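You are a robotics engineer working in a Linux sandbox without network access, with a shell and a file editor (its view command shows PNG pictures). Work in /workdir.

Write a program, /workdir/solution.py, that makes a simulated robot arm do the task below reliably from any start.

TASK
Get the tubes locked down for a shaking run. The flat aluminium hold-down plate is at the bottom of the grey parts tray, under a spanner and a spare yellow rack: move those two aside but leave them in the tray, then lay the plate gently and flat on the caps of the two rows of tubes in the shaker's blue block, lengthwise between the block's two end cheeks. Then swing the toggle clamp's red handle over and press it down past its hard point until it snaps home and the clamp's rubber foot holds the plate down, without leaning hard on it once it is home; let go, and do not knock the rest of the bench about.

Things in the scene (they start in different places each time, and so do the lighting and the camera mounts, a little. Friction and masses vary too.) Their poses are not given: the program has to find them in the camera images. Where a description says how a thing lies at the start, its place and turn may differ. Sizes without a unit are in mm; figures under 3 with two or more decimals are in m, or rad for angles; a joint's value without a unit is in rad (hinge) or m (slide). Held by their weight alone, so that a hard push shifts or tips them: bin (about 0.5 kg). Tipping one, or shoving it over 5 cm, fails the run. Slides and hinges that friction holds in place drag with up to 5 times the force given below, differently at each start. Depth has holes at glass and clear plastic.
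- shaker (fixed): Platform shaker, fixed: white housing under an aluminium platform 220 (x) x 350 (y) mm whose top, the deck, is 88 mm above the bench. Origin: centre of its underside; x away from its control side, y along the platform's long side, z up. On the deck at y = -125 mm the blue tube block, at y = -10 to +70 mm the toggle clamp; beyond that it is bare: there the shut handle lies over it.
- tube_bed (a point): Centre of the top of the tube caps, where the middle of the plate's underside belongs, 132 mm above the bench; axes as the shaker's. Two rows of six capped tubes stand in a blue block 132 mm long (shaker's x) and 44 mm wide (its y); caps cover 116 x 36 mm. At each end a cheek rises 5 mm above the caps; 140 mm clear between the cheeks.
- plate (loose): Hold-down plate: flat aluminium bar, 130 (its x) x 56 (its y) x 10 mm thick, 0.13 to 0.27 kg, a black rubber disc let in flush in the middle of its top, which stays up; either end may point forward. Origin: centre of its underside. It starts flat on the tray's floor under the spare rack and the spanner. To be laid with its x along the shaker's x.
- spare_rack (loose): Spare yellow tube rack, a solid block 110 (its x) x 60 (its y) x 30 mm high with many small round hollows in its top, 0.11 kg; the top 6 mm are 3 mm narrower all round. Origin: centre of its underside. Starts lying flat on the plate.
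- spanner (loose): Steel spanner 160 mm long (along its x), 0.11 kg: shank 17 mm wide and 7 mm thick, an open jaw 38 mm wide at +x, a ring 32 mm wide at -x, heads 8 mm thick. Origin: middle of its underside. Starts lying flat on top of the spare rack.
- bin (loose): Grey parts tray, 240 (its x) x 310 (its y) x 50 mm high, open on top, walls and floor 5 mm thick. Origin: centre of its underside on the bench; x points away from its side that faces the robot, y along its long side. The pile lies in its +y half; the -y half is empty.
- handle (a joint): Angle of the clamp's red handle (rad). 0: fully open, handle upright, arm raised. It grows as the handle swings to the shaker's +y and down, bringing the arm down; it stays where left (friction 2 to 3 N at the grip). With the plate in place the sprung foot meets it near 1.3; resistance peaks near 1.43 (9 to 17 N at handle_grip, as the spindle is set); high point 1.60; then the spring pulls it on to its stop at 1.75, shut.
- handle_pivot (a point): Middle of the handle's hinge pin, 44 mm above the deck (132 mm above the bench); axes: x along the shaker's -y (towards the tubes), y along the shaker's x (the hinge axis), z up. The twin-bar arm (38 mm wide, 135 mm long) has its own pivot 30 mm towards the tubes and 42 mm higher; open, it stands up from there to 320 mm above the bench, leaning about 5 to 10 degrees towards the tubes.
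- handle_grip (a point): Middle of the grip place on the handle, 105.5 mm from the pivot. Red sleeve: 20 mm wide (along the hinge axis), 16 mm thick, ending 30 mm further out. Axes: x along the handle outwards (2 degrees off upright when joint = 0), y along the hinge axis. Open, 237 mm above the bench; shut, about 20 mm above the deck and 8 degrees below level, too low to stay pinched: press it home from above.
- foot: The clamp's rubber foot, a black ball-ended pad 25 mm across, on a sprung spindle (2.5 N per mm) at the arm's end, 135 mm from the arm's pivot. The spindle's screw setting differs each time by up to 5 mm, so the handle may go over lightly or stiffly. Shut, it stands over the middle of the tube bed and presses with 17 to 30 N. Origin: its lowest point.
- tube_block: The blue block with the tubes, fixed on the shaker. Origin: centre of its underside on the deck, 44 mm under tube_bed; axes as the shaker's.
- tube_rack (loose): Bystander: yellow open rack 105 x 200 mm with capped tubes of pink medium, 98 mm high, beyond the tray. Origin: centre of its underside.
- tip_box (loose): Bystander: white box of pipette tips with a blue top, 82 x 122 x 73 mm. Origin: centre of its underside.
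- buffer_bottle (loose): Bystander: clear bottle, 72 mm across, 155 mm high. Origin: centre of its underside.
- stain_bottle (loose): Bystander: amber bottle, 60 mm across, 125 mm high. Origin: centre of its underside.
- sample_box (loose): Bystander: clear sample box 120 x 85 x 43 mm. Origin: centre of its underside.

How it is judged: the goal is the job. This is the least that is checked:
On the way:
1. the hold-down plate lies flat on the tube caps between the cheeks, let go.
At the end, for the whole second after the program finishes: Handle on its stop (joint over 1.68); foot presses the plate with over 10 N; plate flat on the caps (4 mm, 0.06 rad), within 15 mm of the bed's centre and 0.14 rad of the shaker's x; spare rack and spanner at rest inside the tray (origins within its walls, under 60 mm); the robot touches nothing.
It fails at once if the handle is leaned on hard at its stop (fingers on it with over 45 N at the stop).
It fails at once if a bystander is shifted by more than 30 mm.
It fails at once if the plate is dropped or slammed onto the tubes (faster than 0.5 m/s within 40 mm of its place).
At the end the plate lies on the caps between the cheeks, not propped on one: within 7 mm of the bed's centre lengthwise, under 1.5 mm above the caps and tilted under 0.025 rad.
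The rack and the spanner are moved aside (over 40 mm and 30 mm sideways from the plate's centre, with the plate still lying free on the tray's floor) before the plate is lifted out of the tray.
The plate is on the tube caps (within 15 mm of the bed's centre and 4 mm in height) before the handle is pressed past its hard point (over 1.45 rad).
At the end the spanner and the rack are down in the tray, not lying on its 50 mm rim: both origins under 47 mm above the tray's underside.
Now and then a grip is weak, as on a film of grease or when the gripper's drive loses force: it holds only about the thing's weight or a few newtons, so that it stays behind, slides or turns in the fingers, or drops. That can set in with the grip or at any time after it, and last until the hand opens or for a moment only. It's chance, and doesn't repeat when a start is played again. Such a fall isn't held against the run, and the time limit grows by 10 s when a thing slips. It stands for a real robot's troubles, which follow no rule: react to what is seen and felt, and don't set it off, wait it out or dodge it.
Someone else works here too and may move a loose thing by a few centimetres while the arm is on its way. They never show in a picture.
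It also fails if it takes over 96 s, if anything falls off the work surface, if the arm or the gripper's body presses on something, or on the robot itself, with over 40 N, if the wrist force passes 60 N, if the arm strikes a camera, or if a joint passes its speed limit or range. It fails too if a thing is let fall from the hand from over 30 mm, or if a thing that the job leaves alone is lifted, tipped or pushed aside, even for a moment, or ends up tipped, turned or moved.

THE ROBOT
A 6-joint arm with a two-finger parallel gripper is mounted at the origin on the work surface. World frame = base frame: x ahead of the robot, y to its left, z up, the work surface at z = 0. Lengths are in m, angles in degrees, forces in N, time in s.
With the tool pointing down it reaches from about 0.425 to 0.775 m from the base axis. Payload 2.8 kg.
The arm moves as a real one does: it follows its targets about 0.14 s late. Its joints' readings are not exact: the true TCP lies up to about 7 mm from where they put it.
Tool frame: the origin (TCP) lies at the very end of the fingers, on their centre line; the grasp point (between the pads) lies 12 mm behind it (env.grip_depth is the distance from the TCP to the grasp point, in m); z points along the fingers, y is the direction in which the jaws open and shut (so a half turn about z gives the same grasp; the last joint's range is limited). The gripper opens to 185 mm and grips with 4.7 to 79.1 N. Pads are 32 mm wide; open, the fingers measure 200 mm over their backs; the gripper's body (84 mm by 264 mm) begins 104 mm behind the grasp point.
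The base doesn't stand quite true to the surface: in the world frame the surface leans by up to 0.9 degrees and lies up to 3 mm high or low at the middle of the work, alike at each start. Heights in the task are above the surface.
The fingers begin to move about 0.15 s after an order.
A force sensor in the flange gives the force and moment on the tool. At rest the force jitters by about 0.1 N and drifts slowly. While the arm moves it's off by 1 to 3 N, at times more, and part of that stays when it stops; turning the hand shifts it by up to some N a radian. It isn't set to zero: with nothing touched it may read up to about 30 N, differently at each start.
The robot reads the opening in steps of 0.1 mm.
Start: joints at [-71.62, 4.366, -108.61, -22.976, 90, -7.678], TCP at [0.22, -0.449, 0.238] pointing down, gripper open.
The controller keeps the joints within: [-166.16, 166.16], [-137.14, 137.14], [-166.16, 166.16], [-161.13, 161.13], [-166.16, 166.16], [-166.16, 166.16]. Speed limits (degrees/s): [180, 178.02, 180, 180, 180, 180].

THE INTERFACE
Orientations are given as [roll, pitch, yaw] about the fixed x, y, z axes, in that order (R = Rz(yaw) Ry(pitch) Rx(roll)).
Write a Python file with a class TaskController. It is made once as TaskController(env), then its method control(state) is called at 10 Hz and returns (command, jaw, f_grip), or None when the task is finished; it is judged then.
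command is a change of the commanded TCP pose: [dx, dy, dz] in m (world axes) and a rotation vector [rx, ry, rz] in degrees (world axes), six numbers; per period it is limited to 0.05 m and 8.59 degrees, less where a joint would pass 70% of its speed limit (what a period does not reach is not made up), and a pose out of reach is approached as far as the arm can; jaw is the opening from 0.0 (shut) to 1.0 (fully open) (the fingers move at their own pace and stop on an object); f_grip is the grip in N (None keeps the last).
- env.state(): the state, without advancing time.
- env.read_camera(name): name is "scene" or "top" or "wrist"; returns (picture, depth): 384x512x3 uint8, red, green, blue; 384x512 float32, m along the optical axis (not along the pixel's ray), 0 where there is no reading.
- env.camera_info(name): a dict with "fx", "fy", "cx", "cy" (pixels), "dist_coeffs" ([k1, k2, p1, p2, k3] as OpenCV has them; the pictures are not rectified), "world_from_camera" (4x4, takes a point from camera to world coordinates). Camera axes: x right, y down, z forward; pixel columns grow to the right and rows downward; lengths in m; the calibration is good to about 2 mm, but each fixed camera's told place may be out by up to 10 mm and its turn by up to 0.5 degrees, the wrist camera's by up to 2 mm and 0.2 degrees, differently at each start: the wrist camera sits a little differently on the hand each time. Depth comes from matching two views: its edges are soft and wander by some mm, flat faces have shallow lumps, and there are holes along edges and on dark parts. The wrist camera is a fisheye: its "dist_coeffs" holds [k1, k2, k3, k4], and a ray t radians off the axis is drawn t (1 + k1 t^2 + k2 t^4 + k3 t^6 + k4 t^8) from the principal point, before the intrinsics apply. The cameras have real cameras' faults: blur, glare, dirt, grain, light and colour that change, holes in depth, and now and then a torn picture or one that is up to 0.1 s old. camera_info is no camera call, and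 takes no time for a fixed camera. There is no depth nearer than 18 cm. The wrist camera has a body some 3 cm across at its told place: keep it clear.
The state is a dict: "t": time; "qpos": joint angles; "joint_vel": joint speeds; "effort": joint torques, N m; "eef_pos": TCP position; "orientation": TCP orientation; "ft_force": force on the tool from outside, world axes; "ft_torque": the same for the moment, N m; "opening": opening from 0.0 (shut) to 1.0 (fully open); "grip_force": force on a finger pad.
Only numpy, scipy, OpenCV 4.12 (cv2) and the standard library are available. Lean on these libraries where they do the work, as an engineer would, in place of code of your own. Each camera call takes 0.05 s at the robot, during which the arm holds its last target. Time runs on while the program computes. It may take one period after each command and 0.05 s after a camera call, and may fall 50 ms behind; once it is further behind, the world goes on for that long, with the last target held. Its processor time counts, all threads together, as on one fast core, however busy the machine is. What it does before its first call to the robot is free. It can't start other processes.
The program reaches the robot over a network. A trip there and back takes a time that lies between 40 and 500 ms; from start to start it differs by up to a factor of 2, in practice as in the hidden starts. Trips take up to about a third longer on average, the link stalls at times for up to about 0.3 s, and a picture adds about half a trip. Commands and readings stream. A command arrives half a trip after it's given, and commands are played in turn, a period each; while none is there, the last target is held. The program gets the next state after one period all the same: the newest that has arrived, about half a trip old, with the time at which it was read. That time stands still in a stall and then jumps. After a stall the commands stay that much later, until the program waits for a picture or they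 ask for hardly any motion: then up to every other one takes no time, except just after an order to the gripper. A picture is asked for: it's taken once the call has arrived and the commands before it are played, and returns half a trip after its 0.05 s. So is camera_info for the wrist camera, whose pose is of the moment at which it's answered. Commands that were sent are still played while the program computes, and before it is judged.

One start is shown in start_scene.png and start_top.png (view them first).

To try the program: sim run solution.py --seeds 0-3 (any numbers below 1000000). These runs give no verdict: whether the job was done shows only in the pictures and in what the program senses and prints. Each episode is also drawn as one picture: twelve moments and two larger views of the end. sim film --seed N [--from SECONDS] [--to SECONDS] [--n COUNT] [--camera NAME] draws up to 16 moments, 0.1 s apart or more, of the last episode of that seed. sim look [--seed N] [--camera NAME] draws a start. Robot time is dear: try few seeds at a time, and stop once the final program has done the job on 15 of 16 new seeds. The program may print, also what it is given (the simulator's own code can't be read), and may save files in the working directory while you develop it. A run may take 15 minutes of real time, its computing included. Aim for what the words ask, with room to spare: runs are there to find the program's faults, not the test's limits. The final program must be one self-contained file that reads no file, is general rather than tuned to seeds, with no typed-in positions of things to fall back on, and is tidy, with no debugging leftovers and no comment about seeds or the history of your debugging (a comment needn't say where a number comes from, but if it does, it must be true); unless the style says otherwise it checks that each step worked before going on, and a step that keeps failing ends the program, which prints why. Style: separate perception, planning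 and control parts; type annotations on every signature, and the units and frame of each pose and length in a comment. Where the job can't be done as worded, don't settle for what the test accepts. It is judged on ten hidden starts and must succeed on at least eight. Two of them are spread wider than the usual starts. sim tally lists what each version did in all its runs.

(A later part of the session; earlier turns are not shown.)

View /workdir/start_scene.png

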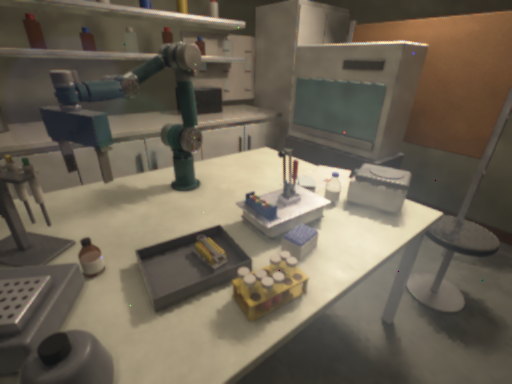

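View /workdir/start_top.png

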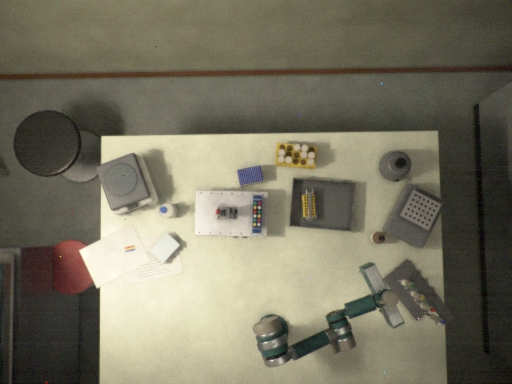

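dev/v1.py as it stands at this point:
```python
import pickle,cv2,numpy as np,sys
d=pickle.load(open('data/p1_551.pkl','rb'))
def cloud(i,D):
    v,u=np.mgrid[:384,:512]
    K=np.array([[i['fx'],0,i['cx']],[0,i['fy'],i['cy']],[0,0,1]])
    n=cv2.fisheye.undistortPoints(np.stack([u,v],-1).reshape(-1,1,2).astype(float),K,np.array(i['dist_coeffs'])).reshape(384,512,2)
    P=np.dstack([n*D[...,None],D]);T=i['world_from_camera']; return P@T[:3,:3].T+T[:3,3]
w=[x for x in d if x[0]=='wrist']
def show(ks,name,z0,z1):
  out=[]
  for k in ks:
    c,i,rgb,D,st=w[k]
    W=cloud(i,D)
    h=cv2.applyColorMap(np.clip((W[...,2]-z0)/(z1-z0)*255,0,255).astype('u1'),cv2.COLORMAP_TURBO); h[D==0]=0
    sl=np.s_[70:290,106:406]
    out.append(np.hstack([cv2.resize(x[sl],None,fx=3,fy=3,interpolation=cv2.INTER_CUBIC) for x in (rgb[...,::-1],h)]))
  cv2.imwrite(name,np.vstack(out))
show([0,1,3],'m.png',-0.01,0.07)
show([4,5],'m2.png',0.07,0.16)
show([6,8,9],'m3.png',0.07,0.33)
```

```bash
cd /workdir; cat > solution.py <<'E'
"""Uncover the hold-down plate, lay it on the shaker's tubes and shut the toggle clamp.

Conventions
  Lengths are in m, angles in rad, forces in N and times in s, unless a comment says otherwise.
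  A Pose is a 4x4 matrix that takes points from a thing's frame to the world (robot base) frame.
  tray frame:   centre of the tray's underside, x and y along its short and long side, z up.
  shaker frame: centre of the shaker's underside, y from the tubes towards the clamp, z up.
  part frame:   centre of the TOP face of the spanner, rack or plate, x lengthwise, z up.
  tool frame:   origin at the fingertips, z along the fingers, y the way the jaws move.

The plate is held by its two ends, with the fingertips just above the cheeks: held across its
width, the gripper's long body would strike the raised clamp arm.
"""
from __future__ import annotations

from dataclasses import dataclass
from typing import Any, Callable, Generator, Iterable, Optional, Sequence

import cv2
import numpy as np
from scipy.spatial.transform import Rotation

Array = np.ndarray
Pose = np.ndarray
State = dict[str, Any]
Command = tuple[Array, float, float]  # TCP step (m and degrees, world), jaw 0..1, grip force
Steps = Generator[Command, None, Any]

cv2.setNumThreads(1)

# ======================================================================================
# Dimensions (m, each in its own thing's frame)
# ======================================================================================

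PERIOD = 0.1
MAX_OPENING = 0.185
PAD_HALF_WIDTH = 0.016
FINGER_THICKNESS = 0.012
FINGER_LENGTH = 0.116  # fingertips to the gripper's body
BODY_HALF = (0.042, 0.132)  # tool x, y
MIN_REACH, MAX_REACH = 0.425, 0.775  # from the base axis, tool pointing down

TRAY_HALF = (0.120, 0.155)
TRAY_WALL = 0.005
TRAY_FLOOR = 0.005
TRAY_RIM = 0.050

DECK_HALF = (0.110, 0.175)
DECK_Z = 0.088
BED_Y, BED_Z = -0.125, 0.132
CHEEK_X, CHEEK_RISE = 0.070, 0.005
CAP_RADIUS = 0.008
CAP_CENTRES = [(x, y) for x in np.linspace(-0.05, 0.05, 6) for y in (-0.01, 0.01)]  # from the bed's centre

PIVOT_Y, PIVOT_Z = 0.040, 0.132  # handle's hinge, shaker frame
HANDLE_LEAN = np.radians(2.0)  # the open handle leans this far towards the tubes
HANDLE_LENGTH = 0.1355
SLEEVE_WIDTH, SLEEVE_THICKNESS = 0.020, 0.016
HANDLE_HIGH_POINT, HANDLE_STOP = 1.60, 1.75


@dataclass(frozen=True)
class Part:
    """A loose thing that the robot moves; sizes along its own x, y and z."""
    name: str
    length: float
    width: float
    height: float


SPANNER = Part("spanner", 0.160, 0.038, 0.0075)
RACK = Part("rack", 0.110, 0.060, 0.030)
PLATE = Part("plate", 0.130, 0.056, 0.010)
SHANK_WIDTH = 0.017


class TaskFailed(Exception):
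    """A step kept failing; the message says which and why."""


# ======================================================================================
# Geometry
# ======================================================================================

def frame(x: float = 0.0, y: float = 0.0, z: float = 0.0,
          yaw: float = 0.0, pitch: float = 0.0, roll: float = 0.0) -> Pose:
    """Pose from an offset and turns about the fixed axes, both in the parent frame."""
    pose = np.eye(4)
    pose[:3, :3] = Rotation.from_euler("xyz", [roll, pitch, yaw]).as_matrix()
    pose[:3, 3] = x, y, z
    return pose


POINT_DOWN = frame(roll=np.pi)


def to_parent(pose: Pose, points: Array) -> Array:
    """Points (..., 3) given in the pose's frame, in its parent frame."""
    return points @ pose[:3, :3].T + pose[:3, 3]


def to_local(pose: Pose, points: Array) -> Array:
    """Points (..., 3) given in the parent frame, in the pose's frame."""
    return (points - pose[:3, 3]) @ pose[:3, :3]


def relative(base: Pose, pose: Pose) -> Pose:
    """`pose` in the frame of `base`."""
    return np.linalg.inv(base) @ pose


def yaw_of(pose: Pose) -> float:
    """Heading of the pose's x axis in its parent frame."""
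    return float(np.arctan2(pose[1, 0], pose[0, 0]))


def tilt_of(pose: Pose) -> float:
    """Angle between the pose's z axis and its parent's."""
    return float(np.arccos(np.clip(pose[2, 2], -1.0, 1.0)))


def wrap(angle: float, period: float = 2 * np.pi) -> float:
    """The angle brought within half a period of zero."""
    return (angle + period / 2) % period - period / 2


def raised(pose: Pose, height: float) -> Pose:
    """The pose moved up along the world's z."""
    return frame(z=height) @ pose


def separation(a: Pose, b: Pose) -> tuple[float, float]:
    """Distance and angle between two poses."""
    turn = Rotation.from_matrix(a[:3, :3].T @ b[:3, :3]).magnitude()
    return float(np.linalg.norm(a[:3, 3] - b[:3, 3])), float(turn)


def between(a: Pose, b: Pose, share: float) -> Pose:
    """The pose `share` of the way from a to b."""
    turn = Rotation.from_matrix(b[:3, :3] @ a[:3, :3].T).as_rotvec()
    pose = np.eye(4)
    pose[:3, :3] = Rotation.from_rotvec(share * turn).as_matrix() @ a[:3, :3]
    pose[:3, 3] = a[:3, 3] + share * (b[:3, 3] - a[:3, 3])
    return pose


def box_corners(half_x: float, half_y: float) -> Array:
    """Corners (4, 3) of a centred rectangle in the plane z = 0."""
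    return np.array([[-1, -1, 0], [1, -1, 0], [1, 1, 0], [-1, 1, 0]]) * [half_x, half_y, 0.0]


def tool_pose(state: State) -> Pose:
    """World pose of the tool as the robot reads it."""
    roll, pitch, yaw = np.radians(state["orientation"])
    return frame(*state["eef_pos"], yaw=yaw, pitch=pitch, roll=roll)


# ======================================================================================
# Perception
# ======================================================================================

@dataclass
class View:
    """One look through a camera."""
    rgb: Array  # (rows, columns, 3) float32, 0..255
    points: Array  # (rows, columns, 3) world frame; NaN without depth and on the robot
    hidden: Array  # (rows, columns) bool: the robot's own hand


class Camera:
    """Turns a camera's pictures into world points."""

    def __init__(self, env: Any, name: str) -> None:
        self.env, self.name = env, name
        info = env.camera_info(name)
        self.matrix = np.array([[info["fx"], 0, info["cx"]], [0, info["fy"], info["cy"]], [0, 0, 1.0]])
        self.distortion = np.asarray(info["dist_coeffs"], float)
        self.pose = np.asarray(info["world_from_camera"], float)
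        self.rays: Optional[Array] = None  # (rows, columns, 3) camera frame, z = 1

    def undistort(self, pixels: Array) -> Array:
        return cv2.undistortPoints(pixels, self.matrix, self.distortion)

    def unproject(self, depth: Array) -> Array:
        """World points of a depth picture, NaN where it has no reading."""
        if self.rays is None:
            pixels = np.indices(depth.shape)[::-1].reshape(2, -1).T[:, None].astype(float)
            flat = self.undistort(np.ascontiguousarray(pixels)).reshape(*depth.shape, 2)
            self.rays = np.dstack([flat, np.ones(depth.shape)]).astype(np.float32)
        local = self.rays * np.where(depth > 0, depth, np.nan)[..., None]
        return to_parent(self.pose.astype(np.float32), local)

    def look(self) -> View:
        rgb, depth = self.env.read_camera(self.name)
        return View(rgb.astype(np.float32), self.unproject(depth), np.zeros(depth.shape, bool))


class WristCamera(Camera):
    """The fisheye on the hand. Make it, and look through it, with the arm at rest."""

    def __init__(self, env: Any) -> None:
        super().__init__(env, "wrist")
        self.mount = relative(tool_pose(env.state()), self.pose)  # camera in the tool frame

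    def undistort(self, pixels: Array) -> Array:
        return cv2.fisheye.undistortPoints(pixels, self.matrix, self.distortion)

    def project(self, points: Array) -> Array:
        """Pixels (..., 2) of points (..., 3) given in the camera frame."""
        flat = np.ascontiguousarray((points[..., :2] / points[..., 2:]).reshape(-1, 1, 2))
        pixels = cv2.fisheye.distortPoints(flat, self.matrix, self.distortion)
        return pixels.reshape(*points.shape[:-1], 2).astype(np.float32)

    def hand_mask(self, opening: float) -> Array:
        """Pixels that the gripper's body and fingers cover."""
        rays = self.rays @ self.mount[:3, :3].T.astype(np.float32)
        run = (-FINGER_LENGTH - self.mount[2, 3]) * rays[..., 0] / np.maximum(rays[..., 2], 1e-3)
        mask = (self.mount[0, 3] + run < BODY_HALF[0] + 0.003).astype(np.uint8)
        for side in (-1, 1):
            corners = np.array([[x, side * (opening / 2 + y), z]
                                for x in (-PAD_HALF_WIDTH - 0.002, PAD_HALF_WIDTH + 0.002)
                                for y in (-0.002, FINGER_THICKNESS)
                                for z in np.linspace(-FINGER_LENGTH, 0.002, 4)])
            outline = cv2.convexHull(self.project(to_local(self.mount, corners)).round().astype(np.int32))
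            cv2.fillConvexPoly(mask, outline, 1)
        return mask > 0

    def look(self) -> WristView:
        """Two pictures merged, since the holes in depth move from one to the next."""
        (rgb_a, depth_a), (rgb_b, depth_b) = (self.env.read_camera(self.name) for _ in range(2))
        state = self.env.state()
        tool = tool_pose(state)
        self.pose = tool @ self.mount
        agree = (depth_a > 0) & (np.abs(depth_a - depth_b) < 0.004)
        depth = np.where(agree, (depth_a + depth_b) / 2, np.where(depth_b > 0, depth_b, depth_a))
        points = self.unproject(depth)
        hidden = self.hand_mask(state["opening"] * MAX_OPENING)
        points[hidden] = np.nan
        return WristView((rgb_a.astype(np.float32) + rgb_b) / 2, points, hidden, self.pose, self.project, tool)


@dataclass
class WristView(View):
    camera: Pose  # world
    project: Callable[[Array], Array]
    tool: Pose  # world

    def sample(self, points: Array) -> tuple[Array, Array, Array]:
        """Colour, world point and hiddenness seen in the direction of world points (m, n, 3)."""
        pixels = self.project(to_local(self.camera, points))
        rgb = cv2.remap(self.rgb, pixels, None, cv2.INTER_LINEAR)
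        seen = cv2.remap(self.points, pixels, None, cv2.INTER_NEAREST, borderValue=(np.nan,) * 3)
        hidden = cv2.remap(self.hidden.astype(np.uint8), pixels, None, cv2.INTER_NEAREST, borderValue=1)
        return rgb, seen, hidden > 0


class Grid:
    """A raster over the xy plane of a pose: columns run along its x, rows along its y."""

    def __init__(self, pose: Pose, half_x: float, half_y: float, cell: float) -> None:
        self.pose, self.cell = pose, cell
        self.middle = np.array([round(half_x / cell), round(half_y / cell)])
        self.x, self.y = np.meshgrid(*(np.arange(-n, n + 1) * cell for n in self.middle))

    def world_points(self) -> Array:
        return to_parent(self.pose, np.dstack([self.x, self.y, np.zeros_like(self.x)]))

    def box(self, half_x: float, half_y: float, pose: Optional[Pose] = None) -> Array:
        """Mask of a rectangle centred on a world pose, or on the grid's own."""
        local = np.eye(4) if pose is None else relative(self.pose, pose)
        dx, dy, yaw = self.x - local[0, 3], self.y - local[1, 3], yaw_of(local)
        along, across = dx * np.cos(yaw) + dy * np.sin(yaw), dy * np.cos(yaw) - dx * np.sin(yaw)
        return (np.abs(along) <= half_x) & (np.abs(across) <= half_y)

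    def heights(self, points: Array) -> Array:
        """Height above the grid of the highest of the world points (n, 3) in each cell, or NaN."""
        local = to_local(self.pose, points[np.isfinite(points[:, 0])])
        cells = np.round(local[:, :2] / self.cell).astype(int) + self.middle
        inside = np.all((cells >= 0) & (cells <= 2 * self.middle), axis=1)
        top = np.full(self.x.shape, -np.inf, np.float32)
        np.maximum.at(top, (cells[inside, 1], cells[inside, 0]), local[inside, 2].astype(np.float32))
        return np.where(np.isfinite(top), top, np.nan)


class Template:
    """A shape seen from above, with the border round it in which the thing must be absent."""
    CELL = 0.0005

    def __init__(self, inside: Callable[[Array, Array], Array], radius: float, border: float) -> None:
        self.radius = radius + border
        grid = Grid(np.eye(4), self.radius, self.radius, self.CELL)
        shape = inside(grid.x, grid.y)
        distance = cv2.distanceTransform((~shape).astype(np.uint8), cv2.DIST_L2, 5) * self.CELL
        ring = ~shape & (distance <= border)
        self.weights = (shape / shape.sum() - ring / ring.sum()).astype(np.float32) / 2

    def match(self, grid: Grid, evidence: Array, yaws: Array) -> tuple[Pose, float]:
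        """Best world pose and its score (1 is perfect) in a map of +1 (there), -1 (not) and 0."""
        scale = grid.cell / self.CELL
        fine = cv2.GaussianBlur(self.weights, (0, 0), scale / 2) * scale ** 2
        centre, half = fine.shape[0] // 2, int(self.radius / grid.cell)
        evidence = evidence.astype(np.float32)

        def best_at(yaw: float) -> tuple[float, float, float]:
            warp = cv2.getRotationMatrix2D((centre, centre), -np.degrees(yaw), 1 / scale)
            warp[:, 2] += half - centre
            kernel = cv2.warpAffine(fine, warp, (2 * half + 1,) * 2)
            scores = cv2.filter2D(evidence, -1, kernel, borderType=cv2.BORDER_CONSTANT)
            _, score, _, (col, row) = cv2.minMaxLoc(scores[1:-1, 1:-1])
            dx, gain_x = parabola_peak(scores[row + 1, col:col + 3])
            dy, gain_y = parabola_peak(scores[row:row + 3, col + 1])
            x, y = (np.array([col + 1 + dx, row + 1 + dy]) - grid.middle) * grid.cell
            return score + gain_x + gain_y, x, y

        yaw, step = max(yaws, key=best_at), yaws[1] - yaws[0]
        for span in (step, step / 2):
            yaw += span * parabola_peak([best_at(yaw + k * span)[0] for k in (-1, 0, 1)])[0]
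        score, x, y = best_at(yaw)
        return grid.pose @ frame(x, y, yaw=yaw), float(score)


def parabola_peak(values: Sequence[float]) -> tuple[float, float]:
    """Offset (in samples) of the peak through three samples, and its gain over the middle one."""
    slope, bend = (values[2] - values[0]) / 2, values[0] - 2 * values[1] + values[2]
    offset = float(np.clip(-slope / bend, -1, 1)) if bend < 0 else 0.0
    return offset, slope * offset + bend * offset ** 2 / 2


def rectangle(half_x: float, half_y: float) -> Callable[[Array, Array], Array]:
    return lambda x, y: (np.abs(x) <= half_x) & (np.abs(y) <= half_y)


def tray_walls(x: Array, y: Array) -> Array:
    return rectangle(*TRAY_HALF)(x, y) & ~rectangle(*np.subtract(TRAY_HALF, TRAY_WALL + 0.002))(x, y)


def spanner_shape(x: Array, y: Array) -> Array:
    ring = np.abs(np.hypot(x + 0.064, y) - 0.0135) <= 0.0025
    jaw = rectangle(0.015, 0.019)(x - 0.065, y) & ~rectangle(0.010, 0.0105)(x - 0.072, y)
    return rectangle(0.050, SHANK_WIDTH / 2)(x, y) | ring | jaw


def cap_shapes(x: Array, y: Array) -> Array:
    return np.any([np.hypot(x - cx, y - cy) <= CAP_RADIUS for cx, cy in CAP_CENTRES], axis=0)


TRAY_TEMPLATE = Template(tray_walls, 0.197, 0.012)
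DECK_TEMPLATE = Template(rectangle(*DECK_HALF), 0.207, 0.025)
CAPS_TEMPLATE = Template(cap_shapes, 0.061, 0.005)
SPANNER_TEMPLATE = Template(spanner_shape, 0.083, 0.008)
RACK_TEMPLATE = Template(rectangle(RACK.length / 2 - 0.002, RACK.width / 2 - 0.002), 0.063, 0.010)
PLATE_TEMPLATE = Template(rectangle(PLATE.length / 2, PLATE.width / 2), 0.071, 0.010)


def turns(half_range: float, step: float) -> Array:
    """Evenly spaced yaws in rad from a half range and a step in degrees."""
    return np.radians(np.arange(-half_range, half_range + step / 2, step))


def points_over(view: View, pose: Pose, half_x: float, half_y: float, low: float, high: float) -> Array:
    """The view's points (n, 3) within a box in the pose's frame, in that frame."""
    local = to_local(pose.astype(np.float32), view.points.reshape(-1, 3))
    x, y, z = local.T
    return local[(np.abs(x) < half_x) & (np.abs(y) < half_y) & (z > low) & (z < high)]


def level(pose: Pose, local: Array, start: Optional[Array] = None) -> Optional[Pose]:
    """The pose laid into the dominant plane of points (n, 3) given in its frame."""
    if len(local) < 60:
        return None
    local = local[::max(1, len(local) // 4000)]
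    design = np.c_[local[:, :2], np.ones(len(local))]
    plane = np.array([0.0, 0.0, np.median(local[:, 2])]) if start is None else start
    for tolerance in (0.006, 0.004, 0.003, 0.002, 0.002):
        near = np.abs(local[:, 2] - design @ plane) < tolerance
        if near.sum() < 30:
            return None
        plane = np.linalg.lstsq(design[near], local[near, 2], rcond=None)[0]
    return pose @ frame(z=plane[2], pitch=-np.arctan(plane[0]), roll=np.arctan(plane[1]))


def workspace(cell: float) -> tuple[Grid, Array]:
    """A grid over the bench ahead of the robot, and the mask of its part near the arm's reach."""
    grid = Grid(frame(x=(MIN_REACH + MAX_REACH) / 2), 0.38, 0.70, cell)
    distance = np.linalg.norm(grid.world_points(), axis=2)
    return grid, (distance > MIN_REACH - 0.20) & (distance < MAX_REACH + 0.15)


def spot_shaker(view: View) -> Optional[Pose]:
    """Rough world pose of the shaker, from the top camera."""
    grid, reachable = workspace(0.008)
    heights = grid.heights(view.points.reshape(-1, 3))
    heights -= np.nanmedian(heights[reachable])
    evidence = np.sign(np.nan_to_num(heights - 0.6 * DECK_Z)) * reachable
    pose, score = DECK_TEMPLATE.match(grid, evidence, turns(60, 5))
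    return pose if score > 0.6 else None


def spot_tray(view: View) -> Optional[Pose]:
    """Rough world pose of the tray, from the scene camera."""
    grid, reachable = workspace(0.006)
    heights = grid.heights(view.points.reshape(-1, 3))
    heights -= np.nanmedian(heights[reachable])
    wall = (heights > 0.022) & (heights < TRAY_RIM + 0.012)
    pose, score = TRAY_TEMPLATE.match(grid, 2.0 * wall * reachable, turns(48, 3))
    return pose if score > 0.25 else None


def find_tray(view: WristView, guess: Pose) -> Optional[Pose]:
    """World pose of the tray, within about 6 cm of a guess."""
    floor = guess @ frame(z=TRAY_FLOOR)
    floor = level(floor, points_over(view, floor, *np.subtract(TRAY_HALF, 0.03), -0.02, 0.02))
    if floor is None:
        return None
    grid = Grid(floor, *np.add(TRAY_HALF, 0.07), 0.003)
    heights = grid.heights(view.points.reshape(-1, 3))
    wall = (heights > 0.020) & (heights < TRAY_RIM + 0.003)
    floor, score = TRAY_TEMPLATE.match(grid, 2.0 * wall, turns(15, 3))
    floor = level(floor, points_over(view, floor, *np.subtract(TRAY_HALF, 0.015), -0.005, 0.005))
    return floor @ frame(z=-TRAY_FLOOR) if floor is not None and score > 0.25 else None


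def yellowness(view: WristView, tray: Pose) -> Array:
    """Mask of the picture's yellow pixels, with the grey tray as the white reference."""
    floor = Grid(tray, *np.subtract(TRAY_HALF, 0.02), 0.01)
    rgb, _, hidden = view.sample(floor.world_points())
    balanced = cv2.blur(view.rgb, (3, 3)) / np.maximum(np.median(rgb[~hidden], axis=0), 1.0)
    red, green, blue = np.moveaxis(balanced, 2, 0)
    return (blue < 0.72 * green) & (green > 0.6 * red) & (green < 1.25 * red) & ~view.hidden


def face_evidence(view: WristView, grid: Grid, tolerance: float) -> tuple[Array, Array, Array]:
    """Where a face lies in the grid's plane (+1) or the camera sees through it (-1); the colour
    seen there; and the mask of cells that are in sight but have no depth."""
    rgb, seen, hidden = view.sample(grid.world_points())
    height = to_local(grid.pose, seen)[..., 2]
    evidence = (np.abs(height) <= tolerance).astype(np.float32) - (height < -tolerance)
    return evidence, rgb, np.isnan(height) & ~hidden


def find_rack(view: WristView, tray: Pose, yellow: Array) -> Optional[Pose]:
    """World pose of the rack's top face."""
    local = to_local(tray, view.points[yellow])
    local = local[rectangle(*TRAY_HALF)(local[:, 0], local[:, 1]) & (local[:, 2] < 0.09)]
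    if len(local) < 150:
        return None
    centre = np.median(local, axis=0)
    top = level(tray @ frame(*centre), local - centre)
    if top is None:
        return None
    grid = Grid(top, 0.10, 0.10, 0.002)
    evidence, _, _ = face_evidence(view, grid, 0.004)
    pixels = view.project(to_local(view.camera, grid.world_points()))
    is_yellow = cv2.remap(yellow.astype(np.uint8), pixels, None, cv2.INTER_NEAREST) > 0
    pose, score = RACK_TEMPLATE.match(grid, np.where(evidence == 0, 0.5 * is_yellow, evidence), turns(90, 6))
    return pose if score > 0.4 else None


def prominence(heights: Array, size: int) -> Array:
    """How far each cell stands above the ground left when things under `size` cells wide are taken away."""
    disc = cv2.getStructuringElement(cv2.MORPH_ELLIPSE, (size, size))
    lowest = cv2.erode(np.nan_to_num(heights, nan=1.0), disc)
    return heights - cv2.dilate(np.where(lowest < 1.0, lowest, -1.0), disc)


def find_spanner(view: WristView, tray: Pose, yellow: Array) -> Optional[Pose]:
    """World pose of the spanner's top face: a narrow ridge on whatever it lies on."""
    grid = Grid(tray, *TRAY_HALF, 0.002)
    ridge = prominence(grid.heights(view.points.reshape(-1, 3)), 15)
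    evidence = np.sign(np.nan_to_num(ridge - 0.6 * SPANNER.height))
    evidence[np.isfinite(grid.heights(view.points[yellow])) & (evidence > 0)] = 0
    evidence *= grid.box(*np.subtract(TRAY_HALF, TRAY_WALL + 0.005))
    pose, score = SPANNER_TEMPLATE.match(grid, evidence, turns(180, 5))
    shank = points_over(view, pose, 0.045, 0.004, 0.0, 0.09)
    if score < 0.4 or len(shank) < 20:
        return None
    slope, height = np.polyfit(shank[:, 0], shank[:, 2], 1)
    near = np.abs(shank[:, 2] - height - slope * shank[:, 0]) < 0.003
    if near.sum() >= 20:
        slope, height = np.polyfit(shank[near, 0], shank[near, 2], 1)
    return pose @ frame(z=height, pitch=-np.arctan(slope))


def find_plate(view: WristView, guess: Pose, reach: float) -> Optional[Pose]:
    """World pose of the plate's top face, near the plane of a guess and within `reach` of it."""
    grid = Grid(guess, reach + 0.08, reach + 0.08, 0.002)
    evidence, _, _ = face_evidence(view, grid, 0.0045)
    pose, score = PLATE_TEMPLATE.match(grid, evidence, turns(90, 6))
    if score < 0.55:
        return None
    return level(pose, points_over(view, pose, PLATE.length / 2 - 0.004, PLATE.width / 2 - 0.004, -0.007, 0.007))


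def find_shaker(view: WristView, guess: Pose) -> Optional[Pose]:
    """World pose of the shaker from its deck and the tube caps, within about 4 cm of a guess."""
    deck = guess @ frame(y=BED_Y + 0.03, z=DECK_Z)
    deck = level(deck, points_over(view, deck, DECK_HALF[0], 0.08, -0.018, 0.018))
    if deck is None:
        return None
    grid = Grid(deck @ frame(y=-0.03, z=BED_Z - DECK_Z), 0.11, 0.07, 0.001)
    evidence, _, _ = face_evidence(view, grid, 0.005)
    bed, score = CAPS_TEMPLATE.match(grid, evidence, turns(8, 2))
    return bed @ frame(y=-BED_Y, z=-BED_Z) if score > 0.4 else None


def find_handle(view: WristView, shaker: Pose) -> Optional[tuple[float, float]]:
    """The handle's joint angle, and the x of its red sleeve in the shaker frame."""
    red, green, blue = np.moveaxis(view.rgb, 2, 0)
    sleeve = (red > 1.6 * green) & (red > 1.6 * blue) & (red > 30)
    x, y, z = to_local(shaker @ frame(y=PIVOT_Y, z=PIVOT_Z), view.points[sleeve]).T
    radius = np.hypot(y, z)
    keep = (np.abs(x) < 0.025) & (y > -0.025) & (radius > 0.07) & (radius < HANDLE_LENGTH + 0.008)
    if keep.sum() < 25:
        return None
    # The camera sees the sleeve's upper side, which trails its centre line, and its end, which doesn't.
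    trail = np.where(radius < HANDLE_LENGTH - 0.004, SLEEVE_THICKNESS / 2 / radius, 0.0)
    angle = np.median((np.arctan2(y, z) + trail)[keep]) + HANDLE_LEAN
    return float(angle), float(np.mean(np.percentile(x[keep], [5, 95])))


@dataclass
class TrayScene:
    """What one look into the tray shows."""
    view: WristView
    tray: Pose  # world
    parts: dict[Part, Pose]  # world poses of the parts that were found


def survey_tray(view: WristView, guess: Pose) -> Optional[TrayScene]:
    tray = find_tray(view, guess)
    if tray is None:
        return None
    yellow = yellowness(view, tray)
    found = {SPANNER: find_spanner(view, tray, yellow),
             RACK: find_rack(view, tray, yellow),
             PLATE: find_plate(view, tray @ frame(z=TRAY_FLOOR + PLATE.height), 0.10)}
    return TrayScene(view, tray, {part: pose for part, pose in found.items() if pose is not None})


# ======================================================================================
# Planning
# ======================================================================================

@dataclass
class Grasp:
    """How to take hold of a part."""
    part: Part
    part_pose: Pose  # world
    tool: Pose  # world, with the fingertips at their final depth
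    width: float  # of the part between the pads
    opening: float  # on the way down
    force: float
    standoff: Optional[float]  # fingertips above the part's support, found by touch; None: by sight


def grasp_options(part: Part, pose: Pose) -> Iterable[Grasp]:
    """Ways to hold a part, best first."""
    def option(turn: float, width: float, depth: float, force: float, by_touch: bool,
               gap: float, shift: float = 0.0) -> Grasp:
        tool = handy_flip(pose @ frame(x=shift, z=-depth, yaw=turn) @ POINT_DOWN)
        return Grasp(part, pose, tool, width, width + 2 * gap, force, part.height - depth if by_touch else None)

    for gap in (0.012, 0.006):
        if part is SPANNER:
            for shift in (0.0, 0.015, -0.015):
                yield option(0.0, SHANK_WIDTH, part.height - 0.001, 35.0, True, gap, shift)
        elif part is RACK:
            yield option(np.pi / 2, part.length, 0.020, 35.0, False, gap)
        else:
            yield option(np.pi / 2, part.length, part.height - CHEEK_RISE - 0.0003, 55.0, True, gap)
    if part is not SPANNER:
        for gap in (0.012, 0.006):
            yield option(0.0, part.width, min(0.018, part.height - 0.001), 40.0, part is PLATE, gap)


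def handy_flip(tool: Pose) -> Pose:
    """Of a tool pose and its half turn, the one with the camera ahead or to the robot's right."""
    heading = yaw_of(tool) - np.arctan2(tool[1, 3], tool[0, 3])
    return tool if abs(wrap(heading + np.radians(35))) <= np.pi / 2 else tool @ frame(yaw=np.pi)


def is_clear(view: View, tool: Pose, opening: float) -> bool:
    """Whether the hand can come straight down to a world pose without meeting anything in sight."""
    x, y, z = points_over(view, tool, BODY_HALF[0] + 0.005, BODY_HALF[1] + 0.005, -0.35, -0.004).T
    fingers = (np.abs(x) < PAD_HALF_WIDTH + 0.002) & (np.abs(y) > opening / 2 - 0.001) \
        & (np.abs(y) < opening / 2 + 0.009)
    return np.count_nonzero(fingers | (z < -FINGER_LENGTH + 0.005)) < 12


def plan_grasp(view: View, part: Part, pose: Pose) -> Optional[Grasp]:
    return next((g for g in grasp_options(part, pose) if is_clear(view, g.tool, g.opening)), None)


def overlap(tray: Pose, a: tuple[Part, Pose], b: tuple[Part, Pose], margin: float) -> bool:
    """Whether two parts' outlines come within `margin` of each other, seen from above."""
    outlines = [to_parent(relative(tray, pose), box_corners((part.length + margin) / 2, (part.width + margin) / 2))
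                for part, pose in (a, b)]
    return cv2.intersectConvexConvex(*((1000 * o[:, :2]).astype(np.float32) for o in outlines))[0] > 0


def part_in_the_way(scene: TrayScene, pile: Pose) -> Optional[Part]:
    """The uppermost part that is on the plate, against it, or not down in the tray."""
    plate = (PLATE, scene.parts.get(PLATE, pile))
    for part in (SPANNER, RACK):
        if part in scene.parts:
            pose = scene.parts[part]
            underside = relative(scene.tray, pose)[2, 3] - part.height
            if underside > TRAY_RIM - 0.008 or overlap(scene.tray, (part, pose), plate, 0.006):
                return part
    return None


def plan_spot(scene: TrayScene, grasp: Grasp, pile: Pose) -> Pose:
    """World pose for a part on free tray floor. Near the middle is preferred, which keeps the
    gripper's body over the tray and away from the bottles beside it."""
    part, tray = grasp.part, scene.tray
    grid = Grid(tray, *TRAY_HALF, 0.003)
    taken = ~grid.box(*np.subtract(TRAY_HALF, TRAY_WALL))
    others = [(other, pose) for other, pose in scene.parts.items() if other is not part]
    if part is not PLATE and PLATE not in scene.parts:
        others.append((PLATE, pile))
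    for other, pose in others:
        taken |= grid.box(other.length / 2, other.width / 2, pose)
    room = cv2.distanceTransform((~taken).astype(np.uint8), cv2.DIST_L2, 5) * grid.cell

    held = relative(grasp.part_pose, grasp.tool)
    stamp = Grid(np.eye(4), 0.09, 0.09, grid.cell)
    footprint = stamp.box(part.length / 2, part.width / 2) \
        | stamp.box(PAD_HALF_WIDTH, grasp.opening / 2 + FINGER_THICKNESS / 2, held)
    clearance = cv2.erode(room, footprint.astype(np.uint8), borderValue=0)
    merit = np.minimum(clearance, 0.018) - 0.05 * np.hypot(grid.x, grid.y)
    best = np.unravel_index(np.argmax(merit), merit.shape)
    if clearance[best] < 0.003:
        raise TaskFailed(f"there is no room in the tray for the {part.name}")
    yaw = yaw_of(relative(tray, grasp.part_pose))
    return tray @ frame(grid.x[best], grid.y[best], TRAY_FLOOR + part.height, yaw=yaw - wrap(yaw, np.pi))


def within_reach(tool: Pose) -> Pose:
    """A viewing pose moved along its radius until it is in the arm's reach."""
    pose = tool.copy()
    distance = np.hypot(*pose[:2, 3])
    pose[:2, 3] *= np.clip(distance, MIN_REACH, MAX_REACH) / distance
    return pose


def hover_pose(grasp: Grasp, tray: Pose) -> Pose:
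    """World tool pose above a grasp and above the tray's rim, for the last look."""
    above_rim = to_local(tray, grasp.tool[:3, 3])[2] - TRAY_RIM
    return raised(grasp.tool, max(0.040, 0.030 - above_rim))


def shaker_tool(shaker: Pose, x: float, y: float, z: float, lean: float = 0.0) -> Pose:
    """World tool pose at a point of the shaker frame: jaws along the shaker's x, the camera on the
    tubes' side, and the hand leaning away from the tubes by `lean`."""
    return shaker @ frame(x, y, z, roll=-lean) @ frame(yaw=-np.pi / 2) @ POINT_DOWN


HAND_LEAN = np.radians(12)  # steeper than the shut handle, so that one edge of the fingertips does all the pressing
WORK_RADIUS = 0.118  # from the hinge to where the hand holds or presses the sleeve


def handle_tool(shaker: Pose, x: float, angle: float, pressing: bool) -> Pose:
    """World tool pose at a joint angle of the handle: with the sleeve between the pads, or with
    the outer edge of the shut fingertips on its upper side."""
    direction = angle - HANDLE_LEAN
    outward = np.array([np.sin(direction), np.cos(direction)])  # shaker y, z
    point = np.array([PIVOT_Y, PIVOT_Z]) + WORK_RADIUS * outward
    if pressing:
        point += SLEEVE_THICKNESS / 2 * np.array([-outward[1], outward[0]])
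    tool = shaker_tool(shaker, x, *point, HAND_LEAN)
    return tool @ (frame(x=PAD_HALF_WIDTH) if pressing else frame(z=0.014))


# ======================================================================================
# Control
# ======================================================================================

class Arm:
    """Motion primitives. Each is a generator that gives one command per period."""
    SPEED, ACCELERATION = 0.40, 1.3  # m/s, m/s^2
    TURN_RATE = np.radians(80)  # rad/s
    CREEP = 0.012  # m/s, when contact is expected

    def __init__(self, state: State) -> None:
        self.state = state
        self.target = tool_pose(state)  # world pose last commanded
        self.opening = MAX_OPENING  # last commanded
        self.grip_force = 30.0
        self.force_zero = np.zeros(3)

    @property
    def pose(self) -> Pose:
        return tool_pose(self.state)

    @property
    def gap(self) -> float:
        """Measured distance between the pads."""
        return self.state["opening"] * MAX_OPENING

    @property
    def force(self) -> Array:
        """Outside force on the tool since the last tare, world axes."""
        return np.asarray(self.state["ft_force"]) - self.force_zero

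    def tare(self) -> None:
        self.force_zero = np.array(self.state["ft_force"])

    def step(self, pose: Pose) -> Command:
        """The command that moves the target to a nearby world pose."""
        turn = Rotation.from_matrix(pose[:3, :3] @ self.target[:3, :3].T).as_rotvec(degrees=True)
        change = np.r_[pose[:3, 3] - self.target[:3, 3], turn]
        self.target = pose
        return change, float(np.clip(self.opening / MAX_OPENING, 0.0, 1.0)), self.grip_force

    def wait(self, seconds: float) -> Steps:
        for _ in range(round(seconds / PERIOD)):
            yield self.step(self.target)

    def follow(self, poses: Iterable[Pose], stop: Optional[Callable[[], bool]] = None) -> Steps:
        """Go through world poses, one a period. Returns True if `stop` cut it short."""
        for pose in poses:
            yield self.step(pose)
            if stop is not None and stop():
                return True
        return False

    def move(self, goal: Pose, speed: float = SPEED, stop: Optional[Callable[[], bool]] = None) -> Steps:
        """Straight to a world pose with a smooth start and end. Returns True if `stop` cut it short."""
        start = self.target
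        distance, angle = separation(start, goal)
        duration = np.pi / 2 * max(distance / speed, angle / self.TURN_RATE, np.sqrt(2 * distance / self.ACCELERATION))
        return (yield from self.follow((between(start, goal, s) for s in eased(duration)), stop))

    def settle(self, stop: Optional[Callable[[], bool]] = None) -> Steps:
        """Wait until the arm has come to rest at its target. Returns True if `stop` cut it short."""
        for _ in range(15):
            yield self.step(self.target)
            if stop is not None and stop():
                return True
            distance, angle = separation(self.pose, self.target)
            if distance < 0.003 and angle < 0.006 and np.abs(self.state["joint_vel"]).max() < 1.0:
                break
        return False

    def set_gap(self, opening: float, force: Optional[float] = None) -> Steps:
        """Move the fingers and wait until they are there or have stopped on something."""
        self.opening = opening
        self.grip_force = force or self.grip_force
        since, last = self.state["t"], self.state
        for _ in range(25):
            yield self.step(self.target)
            if self.state["t"] > last["t"]:
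                still = abs(self.state["opening"] - last["opening"]) * MAX_OPENING < 0.0004
                if abs(self.gap - opening) < 0.002 or (still and self.state["t"] > since + 0.55):
                    return
                last = self.state

    def lower(self, goal: Pose, overshoot: float, slow_from: float = 0.006) -> Steps:
        """Go down to a world pose, the last stretch slowly, and up to `overshoot` further until
        something is felt. Returns how far above the goal that was, or None if nothing was felt."""
        self.tare()
        def bumped() -> bool:
            return self.force[2] > 12.0

        def touched() -> bool:
            return self.force[2] > 4.0

        felt = (yield from self.move(raised(goal, slow_from), 0.12, bumped)) or (yield from self.settle(bumped))
        if not felt:
            self.tare()
            heights = np.arange(slow_from, -overshoot, -self.CREEP * PERIOD)[1:]
            felt = (yield from self.follow((raised(goal, h) for h in heights), touched)) \
                or (yield from self.settle(touched))
        if not felt:
            return None
        height = self.pose[2, 3]
        yield self.step(raised(self.target, height - self.target[2, 3]))
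        return height - goal[2, 3]


def eased(duration: float) -> Array:
    """Shares of the way, one a period, of a move with a smooth start and end."""
    count = max(1, int(np.ceil(duration / PERIOD)))
    return (1 - np.cos(np.pi * np.arange(1, count + 1) / count)) / 2


class TaskController:
    """Runs the job step by step, and checks each step by sight or touch before the next."""

    def __init__(self, env: Any) -> None:
        self.top, self.scene = Camera(env, "top"), Camera(env, "scene")
        self.wrist = WristCamera(env)
        self.arm = Arm(env.state())
        self.tray = self.shaker = np.eye(4)  # world; set by find_stations
        self.pile = np.eye(4)  # where the plate lies or is thought to, tray frame
        self.steps = self.job()

    def control(self, state: State) -> Optional[Command]:
        self.arm.state = state
        return next(self.steps, None)

    def report(self, message: str) -> None:
        print(f"[{self.arm.state['t']:5.1f} s] {message}")

    def job(self) -> Steps:
        try:
            self.find_stations()
            yield from self.uncover_plate()
            yield from self.measure_shaker()
            yield from self.lay_plate()
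            yield from self.shut_clamp()
            self.report("done: the clamp is shut on the plate")
        except TaskFailed as failure:
            self.report(f"giving up: {failure}")
        yield from self.arm.wait(0.2)

    # ---- looking ---------------------------------------------------------------------

    def find_stations(self) -> None:
        for _ in range(5):
            shaker, tray = spot_shaker(self.top.look()), spot_tray(self.scene.look())
            if shaker is not None and tray is not None:
                self.shaker, self.tray = shaker, tray
                return
        raise TaskFailed("the fixed cameras do not show the shaker and the tray")

    def observe(self, what: str, find: Callable[[WristView], Any]) -> Steps:
        """Look through the wrist camera until `find` gives something, and return that."""
        yield from self.arm.settle()
        for _ in range(4):
            found = find(self.wrist.look())
            if found is not None:
                return found
            yield from self.arm.wait(PERIOD)
        raise TaskFailed(f"cannot make out {what}")

    def look_into_tray(self) -> Steps:
        scene = yield from self.observe("the tray", lambda view: survey_tray(view, self.tray))
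        self.tray = scene.tray
        rack = scene.parts.get(RACK)
        if PLATE in scene.parts:
            self.pile = relative(self.tray, scene.parts[PLATE])
        elif rack is not None and relative(self.tray, rack)[2, 3] > TRAY_FLOOR + RACK.height + PLATE.height / 2:
            self.pile = relative(self.tray, rack)
        return scene

    def travel(self, goal: Pose, height: float = 0.0) -> Steps:
        """Up to at least `height` (world z) and the goal's own, across, and down to a world pose."""
        arm = self.arm
        height = max(height, goal[2, 3])
        if arm.target[2, 3] < height - 0.003:
            yield from arm.move(raised(arm.target, height - arm.target[2, 3]))
        if height > goal[2, 3] + 0.003:
            yield from arm.move(raised(goal, height - goal[2, 3]))
        yield from arm.move(goal)

    # ---- picking and placing ---------------------------------------------------------

    def is_over(self, grasp: Grasp) -> bool:
        """Whether the hand is close enough above a grasp to go straight down to it."""
        distance, angle = separation(self.arm.target, hover_pose(grasp, self.tray))
        return distance < 0.015 and angle < 0.15

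    def pick(self, grasp: Grasp) -> Steps:
        """Go down, grip and lift a little. Returns the world tool pose of the grip, or None."""
        arm, name = self.arm, grasp.part.name
        hover = hover_pose(grasp, self.tray)
        arm.opening = grasp.opening
        yield from arm.move(hover)
        yield from arm.set_gap(grasp.opening)
        if grasp.standoff is None:
            height = yield from arm.lower(grasp.tool, 0.0, 0.0)
            blocked = height is not None
        else:
            height = yield from arm.lower(raised(grasp.tool, -grasp.standoff), 0.006)
            blocked = height is not None and height > 0.0045
            if height is not None and not blocked:
                yield from arm.move(raised(arm.target, grasp.standoff))
                yield from arm.settle()
        if blocked:
            self.report(f"the fingers met something above the {name}")
        else:
            yield from arm.set_gap(0.0, grasp.force)
            gripped_at = arm.target
            if self.holds(grasp):
                yield from arm.move(raised(gripped_at, 0.016))
                return gripped_at
            self.report(f"the fingers stopped at {1000 * arm.gap:.0f} mm, not on the {name}")
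            yield from arm.set_gap(grasp.opening)
        yield from arm.move(hover)
        return None

    def holds(self, grasp: Grasp) -> bool:
        return abs(self.arm.gap - grasp.width) < 0.005

    def carry(self, grasp: Grasp, goal: Pose, height: float) -> Steps:
        """Carry at a world z and set down at a world tool pose, then let go. Returns how far
        above the goal the part came to rest, or None if it was lost on the way."""
        arm = self.arm

        def lost() -> bool:
            return not self.holds(grasp)

        for pose in (raised(arm.target, height - arm.target[2, 3]), raised(goal, height - goal[2, 3])):
            if (yield from arm.move(pose, 0.30, lost)):
                break
        rest = None
        if not lost() and not (yield from arm.settle(lost)):
            rest = yield from arm.lower(goal, 0.006)
        if lost():
            self.report(f"the {grasp.part.name} slipped out of the fingers")
            rest = None
        yield from arm.set_gap(grasp.opening)
        return rest

    def move_in_tray(self, scene: TrayScene, grasp: Grasp) -> Steps:
        """Move a part to free floor in the tray."""
        spot = plan_spot(scene, grasp, self.tray @ self.pile)
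        gripped_at = yield from self.pick(grasp)
        if gripped_at is None:
            return
        goal = spot @ relative(grasp.part_pose, gripped_at)
        tops = [pose[2, 3] for part, pose in scene.parts.items() if part is not grasp.part]
        hang = goal[2, 3] - spot[2, 3] + grasp.part.height  # fingertips above the part's underside
        height = max(self.arm.target[2, 3], max(tops, default=0.0) + hang + 0.012)
        yield from self.carry(grasp, goal, height)

    # ---- the job ---------------------------------------------------------------------

    def uncover_plate(self) -> Steps:
        arm = self.arm
        overview = within_reach(self.tray @ frame(-0.04, 0.04, 0.15) @ POINT_DOWN)
        arm.opening = 0.06
        yield from arm.move(raised(overview, 0.05))
        for _ in range(16):
            scene = yield from self.look_into_tray()
            part = part_in_the_way(scene, self.tray @ self.pile)
            if part is None:
                if PLATE in scene.parts:
                    self.report("the plate lies free")
                    return
                yield from self.travel(overview)
                continue
            grasp = plan_grasp(scene.view, part, scene.parts[part])
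            if grasp is None:
                raise TaskFailed(f"there is no room for the fingers round the {part.name}")
            if self.is_over(grasp):
                self.report(f"moving the {part.name} aside")
                yield from self.move_in_tray(scene, grasp)
                if part is SPANNER and RACK in scene.parts:
                    grasp = next(iter(grasp_options(RACK, scene.parts[RACK])))
                else:
                    grasp = next(iter(grasp_options(PLATE, self.tray @ self.pile)))
            hover = hover_pose(grasp, self.tray)
            yield from self.travel(raised(arm.target, max(0.0, hover[2, 3] - arm.target[2, 3])))
            arm.opening = grasp.opening
            yield from arm.move(hover)
        raise TaskFailed("the plate is still not free after many tries")

    def measure_shaker(self) -> Steps:
        self.arm.opening = 0.160
        yield from self.travel(shaker_tool(self.shaker, 0.0, BED_Y - 0.025, BED_Z + 0.045))
        self.shaker = yield from self.observe("the tube caps", lambda view: find_shaker(view, self.shaker))

    def lay_plate(self) -> Steps:
        arm = self.arm
        bed = self.shaker @ frame(y=BED_Y, z=BED_Z + PLATE.height)
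        grasp = next(iter(grasp_options(PLATE, self.tray @ self.pile)))
        for _ in range(8):
            yield from self.travel(hover_pose(grasp, self.tray), arm.target[2, 3])
            scene = yield from self.look_into_tray()
            grasp = plan_grasp(scene.view, PLATE, scene.parts[PLATE])
            if not self.is_over(grasp):
                continue
            gripped_at = yield from self.pick(grasp)
            if gripped_at is None:
                continue
            held = relative(gripped_at, grasp.part_pose)
            seen = yield from self.observe("the plate", lambda view: (view.tool, find_plate(view, view.tool @ held, 0.02)))
            print("held", held[:3, 3], None if seen[1] is None else relative(*seen)[:3])
            goal = shaker_tool(self.shaker, 0.0, BED_Y, BED_Z + grasp.standoff)
            rest = yield from self.carry(grasp, goal, goal[2, 3] + 0.022)
            self.report(f"plate rest {rest}")
            yield from arm.move(shaker_tool(self.shaker, 0.0, BED_Y - 0.01, BED_Z + 0.045))
            plate = yield from self.observe("the plate", lambda view: find_plate(view, bed, 0.03))
            print(relative(bed, plate))
            return

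    def shut_clamp(self) -> Steps:
        arm = self.arm
        over = raised(handle_tool(self.shaker, 0.0, 0.0, False), 0.025)
        yield from self.travel(over)
        arm.opening = 0.05
        angle, x = yield from self.observe("the handle", lambda view: find_handle(view, self.shaker))
        self.report(f"handle {angle:.3f} {x:.4f}")
        yield from arm.move(handle_tool(self.shaker, x, angle, False))
        yield from arm.settle()
        arm.tare()
        yield from arm.set_gap(0.0, 15.0)
        yield from arm.follow((handle_tool(self.shaker, x, angle + s * (1.0 - angle), False) for s in eased(2.2)),
                              lambda: np.linalg.norm(arm.force) > 35)
        yield from arm.settle()
        yield from arm.set_gap(0.05)
        yield from arm.move(raised(arm.target, 0.05))
        angle, x = yield from self.observe("the handle", lambda view: find_handle(view, self.shaker))
        self.report(f"handle {angle:.3f} {x:.4f}")
        yield from arm.set_gap(0.0, 20.0)
        yield from arm.move(handle_tool(self.shaker, x, angle - 0.12, True))
        yield from arm.settle()
        arm.tare()
        self.report("press")
        angles = np.r_[np.arange(angle - 0.12, 1.6, 0.035), np.arange(1.6, 1.78, 0.01)]
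        for a in angles:
            yield arm.step(handle_tool(self.shaker, x, a, True))
            print(f"{a:.3f}", arm.force.round(1), ((arm.pose - arm.target)[:3, 3] * 1000).round(1))
            if np.linalg.norm(arm.force) > (35 if a < 1.7 else 18):
                break
        yield from arm.move(raised(arm.target, 0.05))
        arm.opening = 0.06
        yield from arm.set_gap(0.06)
        angle, x = yield from self.observe("the handle", lambda view: find_handle(view, self.shaker))
        self.report(f"handle {angle:.3f} {x:.4f}")
E
cat > dev/rec.py <<'E'
"""Dev wrapper: runs solution.py, recording pictures and states."""
import sys, pickle, traceback, numpy as np
sys.path.insert(0,'/workdir')
np.set_printoptions(precision=4,suppress=True,linewidth=160)
import solution as S
class Env:
    def __init__(s,env): s.env=env; s.pics=[]; s.info={}; s.st0=None
    def state(s): return s.env.state()
    def camera_info(s,n):
        i=s.env.camera_info(n); s.info[n]=(i,s.env.state()); return i
    def read_camera(s,n):
        r=s.env.read_camera(n); s.pics.append((n,r[0],r[1],s.env.state())); return r
class TaskController:
    def __init__(s,env):
        s.e=Env(env); s.c=S.TaskController(s.e); s.log=[]
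        s.name='%04d'%(int(abs(s.e.info['top'][0]['world_from_camera'][:3,3].sum())*1e7)%10000); print('record',s.name)
        s.meta=[]; s.n=0
    def control(s,st):
        tray,sh=s.c.tray,s.c.shaker
        try: r=s.c.control(st)
        except Exception: traceback.print_exc(file=sys.stdout); r=None
        while len(s.meta)<len(s.e.pics): s.meta.append((tray,sh))
        s.log.append((st,s.c.arm.target.copy(),s.c.arm.opening,s.c.arm.force_zero))
        s.n+=1
        if r is None: pickle.dump(dict(info=s.e.info,pics=s.e.pics,meta=s.meta,log=s.log),open(f'/workdir/data/r{s.name}.pkl','wb'))
        return r
E
cat > dev/off.py <<'E'
import sys,pickle,cv2,time,numpy as np
sys.path.insert(0,'/workdir'); np.set_printoptions(precision=4,suppress=True,linewidth=160)
import solution as S
class Fake:
    def __init__(s,info): s.info=info; s.q=[]; s.st=info['wrist'][1]
    def camera_info(s,n): return s.info[n][0]
    def state(s): return s.st
    def read_camera(s,n):
        p=s.q.pop(0); s.st=p[3]; return p[1],p[2]
def load(name):
    d=pickle.load(open(f'/workdir/data/r{name}.pkl','rb')); e=Fake(d['info']); w=S.WristCamera(e); out=[]; fixed={}
    k=0;P=d['pics']
    while k<len(P):
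        if P[k][0]=='wrist':
            e.q=P[k:k+2]; v=w.look(); v.t=P[k][3]['t']; v.tray,v.shaker=d['meta'][k]; v.st=P[k+1][3]; out.append(v); k+=2
        else:
            e.q=[P[k]]; fixed[P[k][0]]=S.Camera(e,P[k][0]).look(); k+=1
    return d,fixed,out
def fmt(T,base=None):
    if T is None: return 'None'
    if base is not None: T=S.relative(base,T)
    return '(%.1f %.1f %.1f yaw %.1f tilt %.1f)'%(*(T[:3,3]*1000),np.degrees(S.yaw_of(T)),np.degrees(S.tilt_of(T)))
_m=S.Template.match; scores=[]
def m(s,g,e,y):
    r=_m(s,g,e,y); scores.append(([k for k,v in vars(S).items() if v is s][0][:4],round(r[1],2))); m.last=e; return r
S.Template.match=m
E
cat > dev/t0.py <<'E'
exec(open('dev/off.py').read())
d=pickle.load(open('data/p1_551.pkl','rb'))
info={c:(i,st) for c,i,_,_,st in d[:3]}; e=Fake(info)
w=S.WristCamera(e)
e.q=[(x[0],x[2],x[3],x[4]) for x in d[:2]]
t=time.time(); tray=S.spot_tray(S.Camera(e,'scene').look()); sh=S.spot_shaker(S.Camera(e,'top').look()); print(fmt(tray),fmt(sh),scores,time.time()-t)
W=[(x[0],x[2],x[3],x[4]) for x in d if x[0]=='wrist']
for k in range(6):
    scores.clear(); e.q=[W[k],W[k]]; t=time.time(); v=w.look(); t1=time.time(); sc=S.survey_tray(v,tray); t2=time.time()
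    print(k,fmt(sc.tray),{p.name:fmt(q,sc.tray) for p,q in sc.parts.items()},scores,round(t1-t,2),round(t2-t1,2))
scores.clear(); sh=S.find_shaker(v,sh); print(fmt(sh),scores)
for k in (6,8):
    e.q=[W[k],W[k]]; print(S.find_handle(w.look(),sh))
E
OMP_NUM_THREADS=1 OPENBLAS_NUM_THREADS=1 python3 dev/t0.py
```

```text
(457.0 -207.7 0.0 yaw 3.8 tilt 0.0) (549.4 149.0 0.0 yaw -10.6 tilt 0.0) [('TRAY', 0.47), ('DECK', 0.84)] 1.0852038860321045
0 (464.6 -211.0 3.8 yaw 4.4 tilt 0.9) {'spanner': '(16.6 60.2 52.0 yaw -24.7 tilt 0.4)', 'rack': '(7.3 63.7 45.0 yaw -21.9 tilt 0.1)'} [('TRAY', 0.47), ('SPAN', 0.6), ('RACK', 0.64), ('PLAT', 0.26)] 0.04 2.29
1 (465.0 -210.3 2.6 yaw 4.2 tilt 0.9) {'spanner': '(20.3 58.3 51.9 yaw -24.0 tilt 0.6)', 'rack': '(14.7 61.1 45.2 yaw -20.1 tilt 0.1)'} [('TRAY', 0.4), ('SPAN', 0.52), ('RACK', 0.47), ('PLAT', 0.32)] 0.02 2.17
2 (465.5 -210.5 2.9 yaw 4.1 tilt 1.0) {'spanner': '(20.4 58.5 51.9 yaw -24.0 tilt 0.4)', 'rack': '(12.4 60.7 45.1 yaw -21.4 tilt 0.2)'} [('TRAY', 0.4), ('SPAN', 0.6), ('RACK', 0.51), ('PLAT', 0.27)] 0.01 2.03
3 (467.0 -208.3 3.5 yaw 4.4 tilt 1.2) {'spanner': '(17.4 59.7 51.8 yaw -24.7 tilt 0.2)', 'rack': '(10.5 61.0 45.3 yaw -21.1 tilt 0.8)'} [('TRAY', 0.43), ('SPAN', 0.43), ('RACK', 0.45), ('PLAT', 0.25)] 0.02 2.02
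4 (468.2 -208.7 4.4 yaw 4.2 tilt 1.2) {'spanner': '(15.9 61.3 51.9 yaw -25.1 tilt 0.3)', 'rack': '(6.4 62.7 45.3 yaw -20.4 tilt 0.1)'} [('TRAY', 0.5), ('SPAN', 0.47), ('RACK', 0.62), ('PLAT', 0.26)] 0.02 1.86
5 (469.4 -206.6 3.0 yaw 4.3 tilt 1.2) {'spanner': '(16.6 60.3 51.9 yaw -24.9 tilt 0.2)', 'rack': '(9.5 62.9 45.1 yaw -21.7 tilt 0.2)'} [('TRAY', 0.56), ('SPAN', 0.42), ('RACK', 0.62), ('PLAT', 0.28)] 0.01 1.9
None [('CAPS', 0.14)]
Traceback (most recent call last):
  File "/workdir/dev/t0.py", line 13, in <module>
    e.q=[W[k],W[k]]; print(S.find_handle(w.look(),sh))
                           ~~~~~~~~~~~~~^^^^^^^^^^^^^
  File "/workdir/solution.py", line 510, in find_handle
    x, y, z = to_local(shaker @ frame(y=PIVOT_Y, z=PIVOT_Z), view.points[sleeve]).T
                       ~~~~~~~^~~~~~~~~~~~~~~~~~~~~~~~~~~~~
ValueError: matmul: Input operand 0 does not have enough dimensions (has 0, gufunc core with signature (n?,k),(k,m?)->(n?,m?) requires 1)
```

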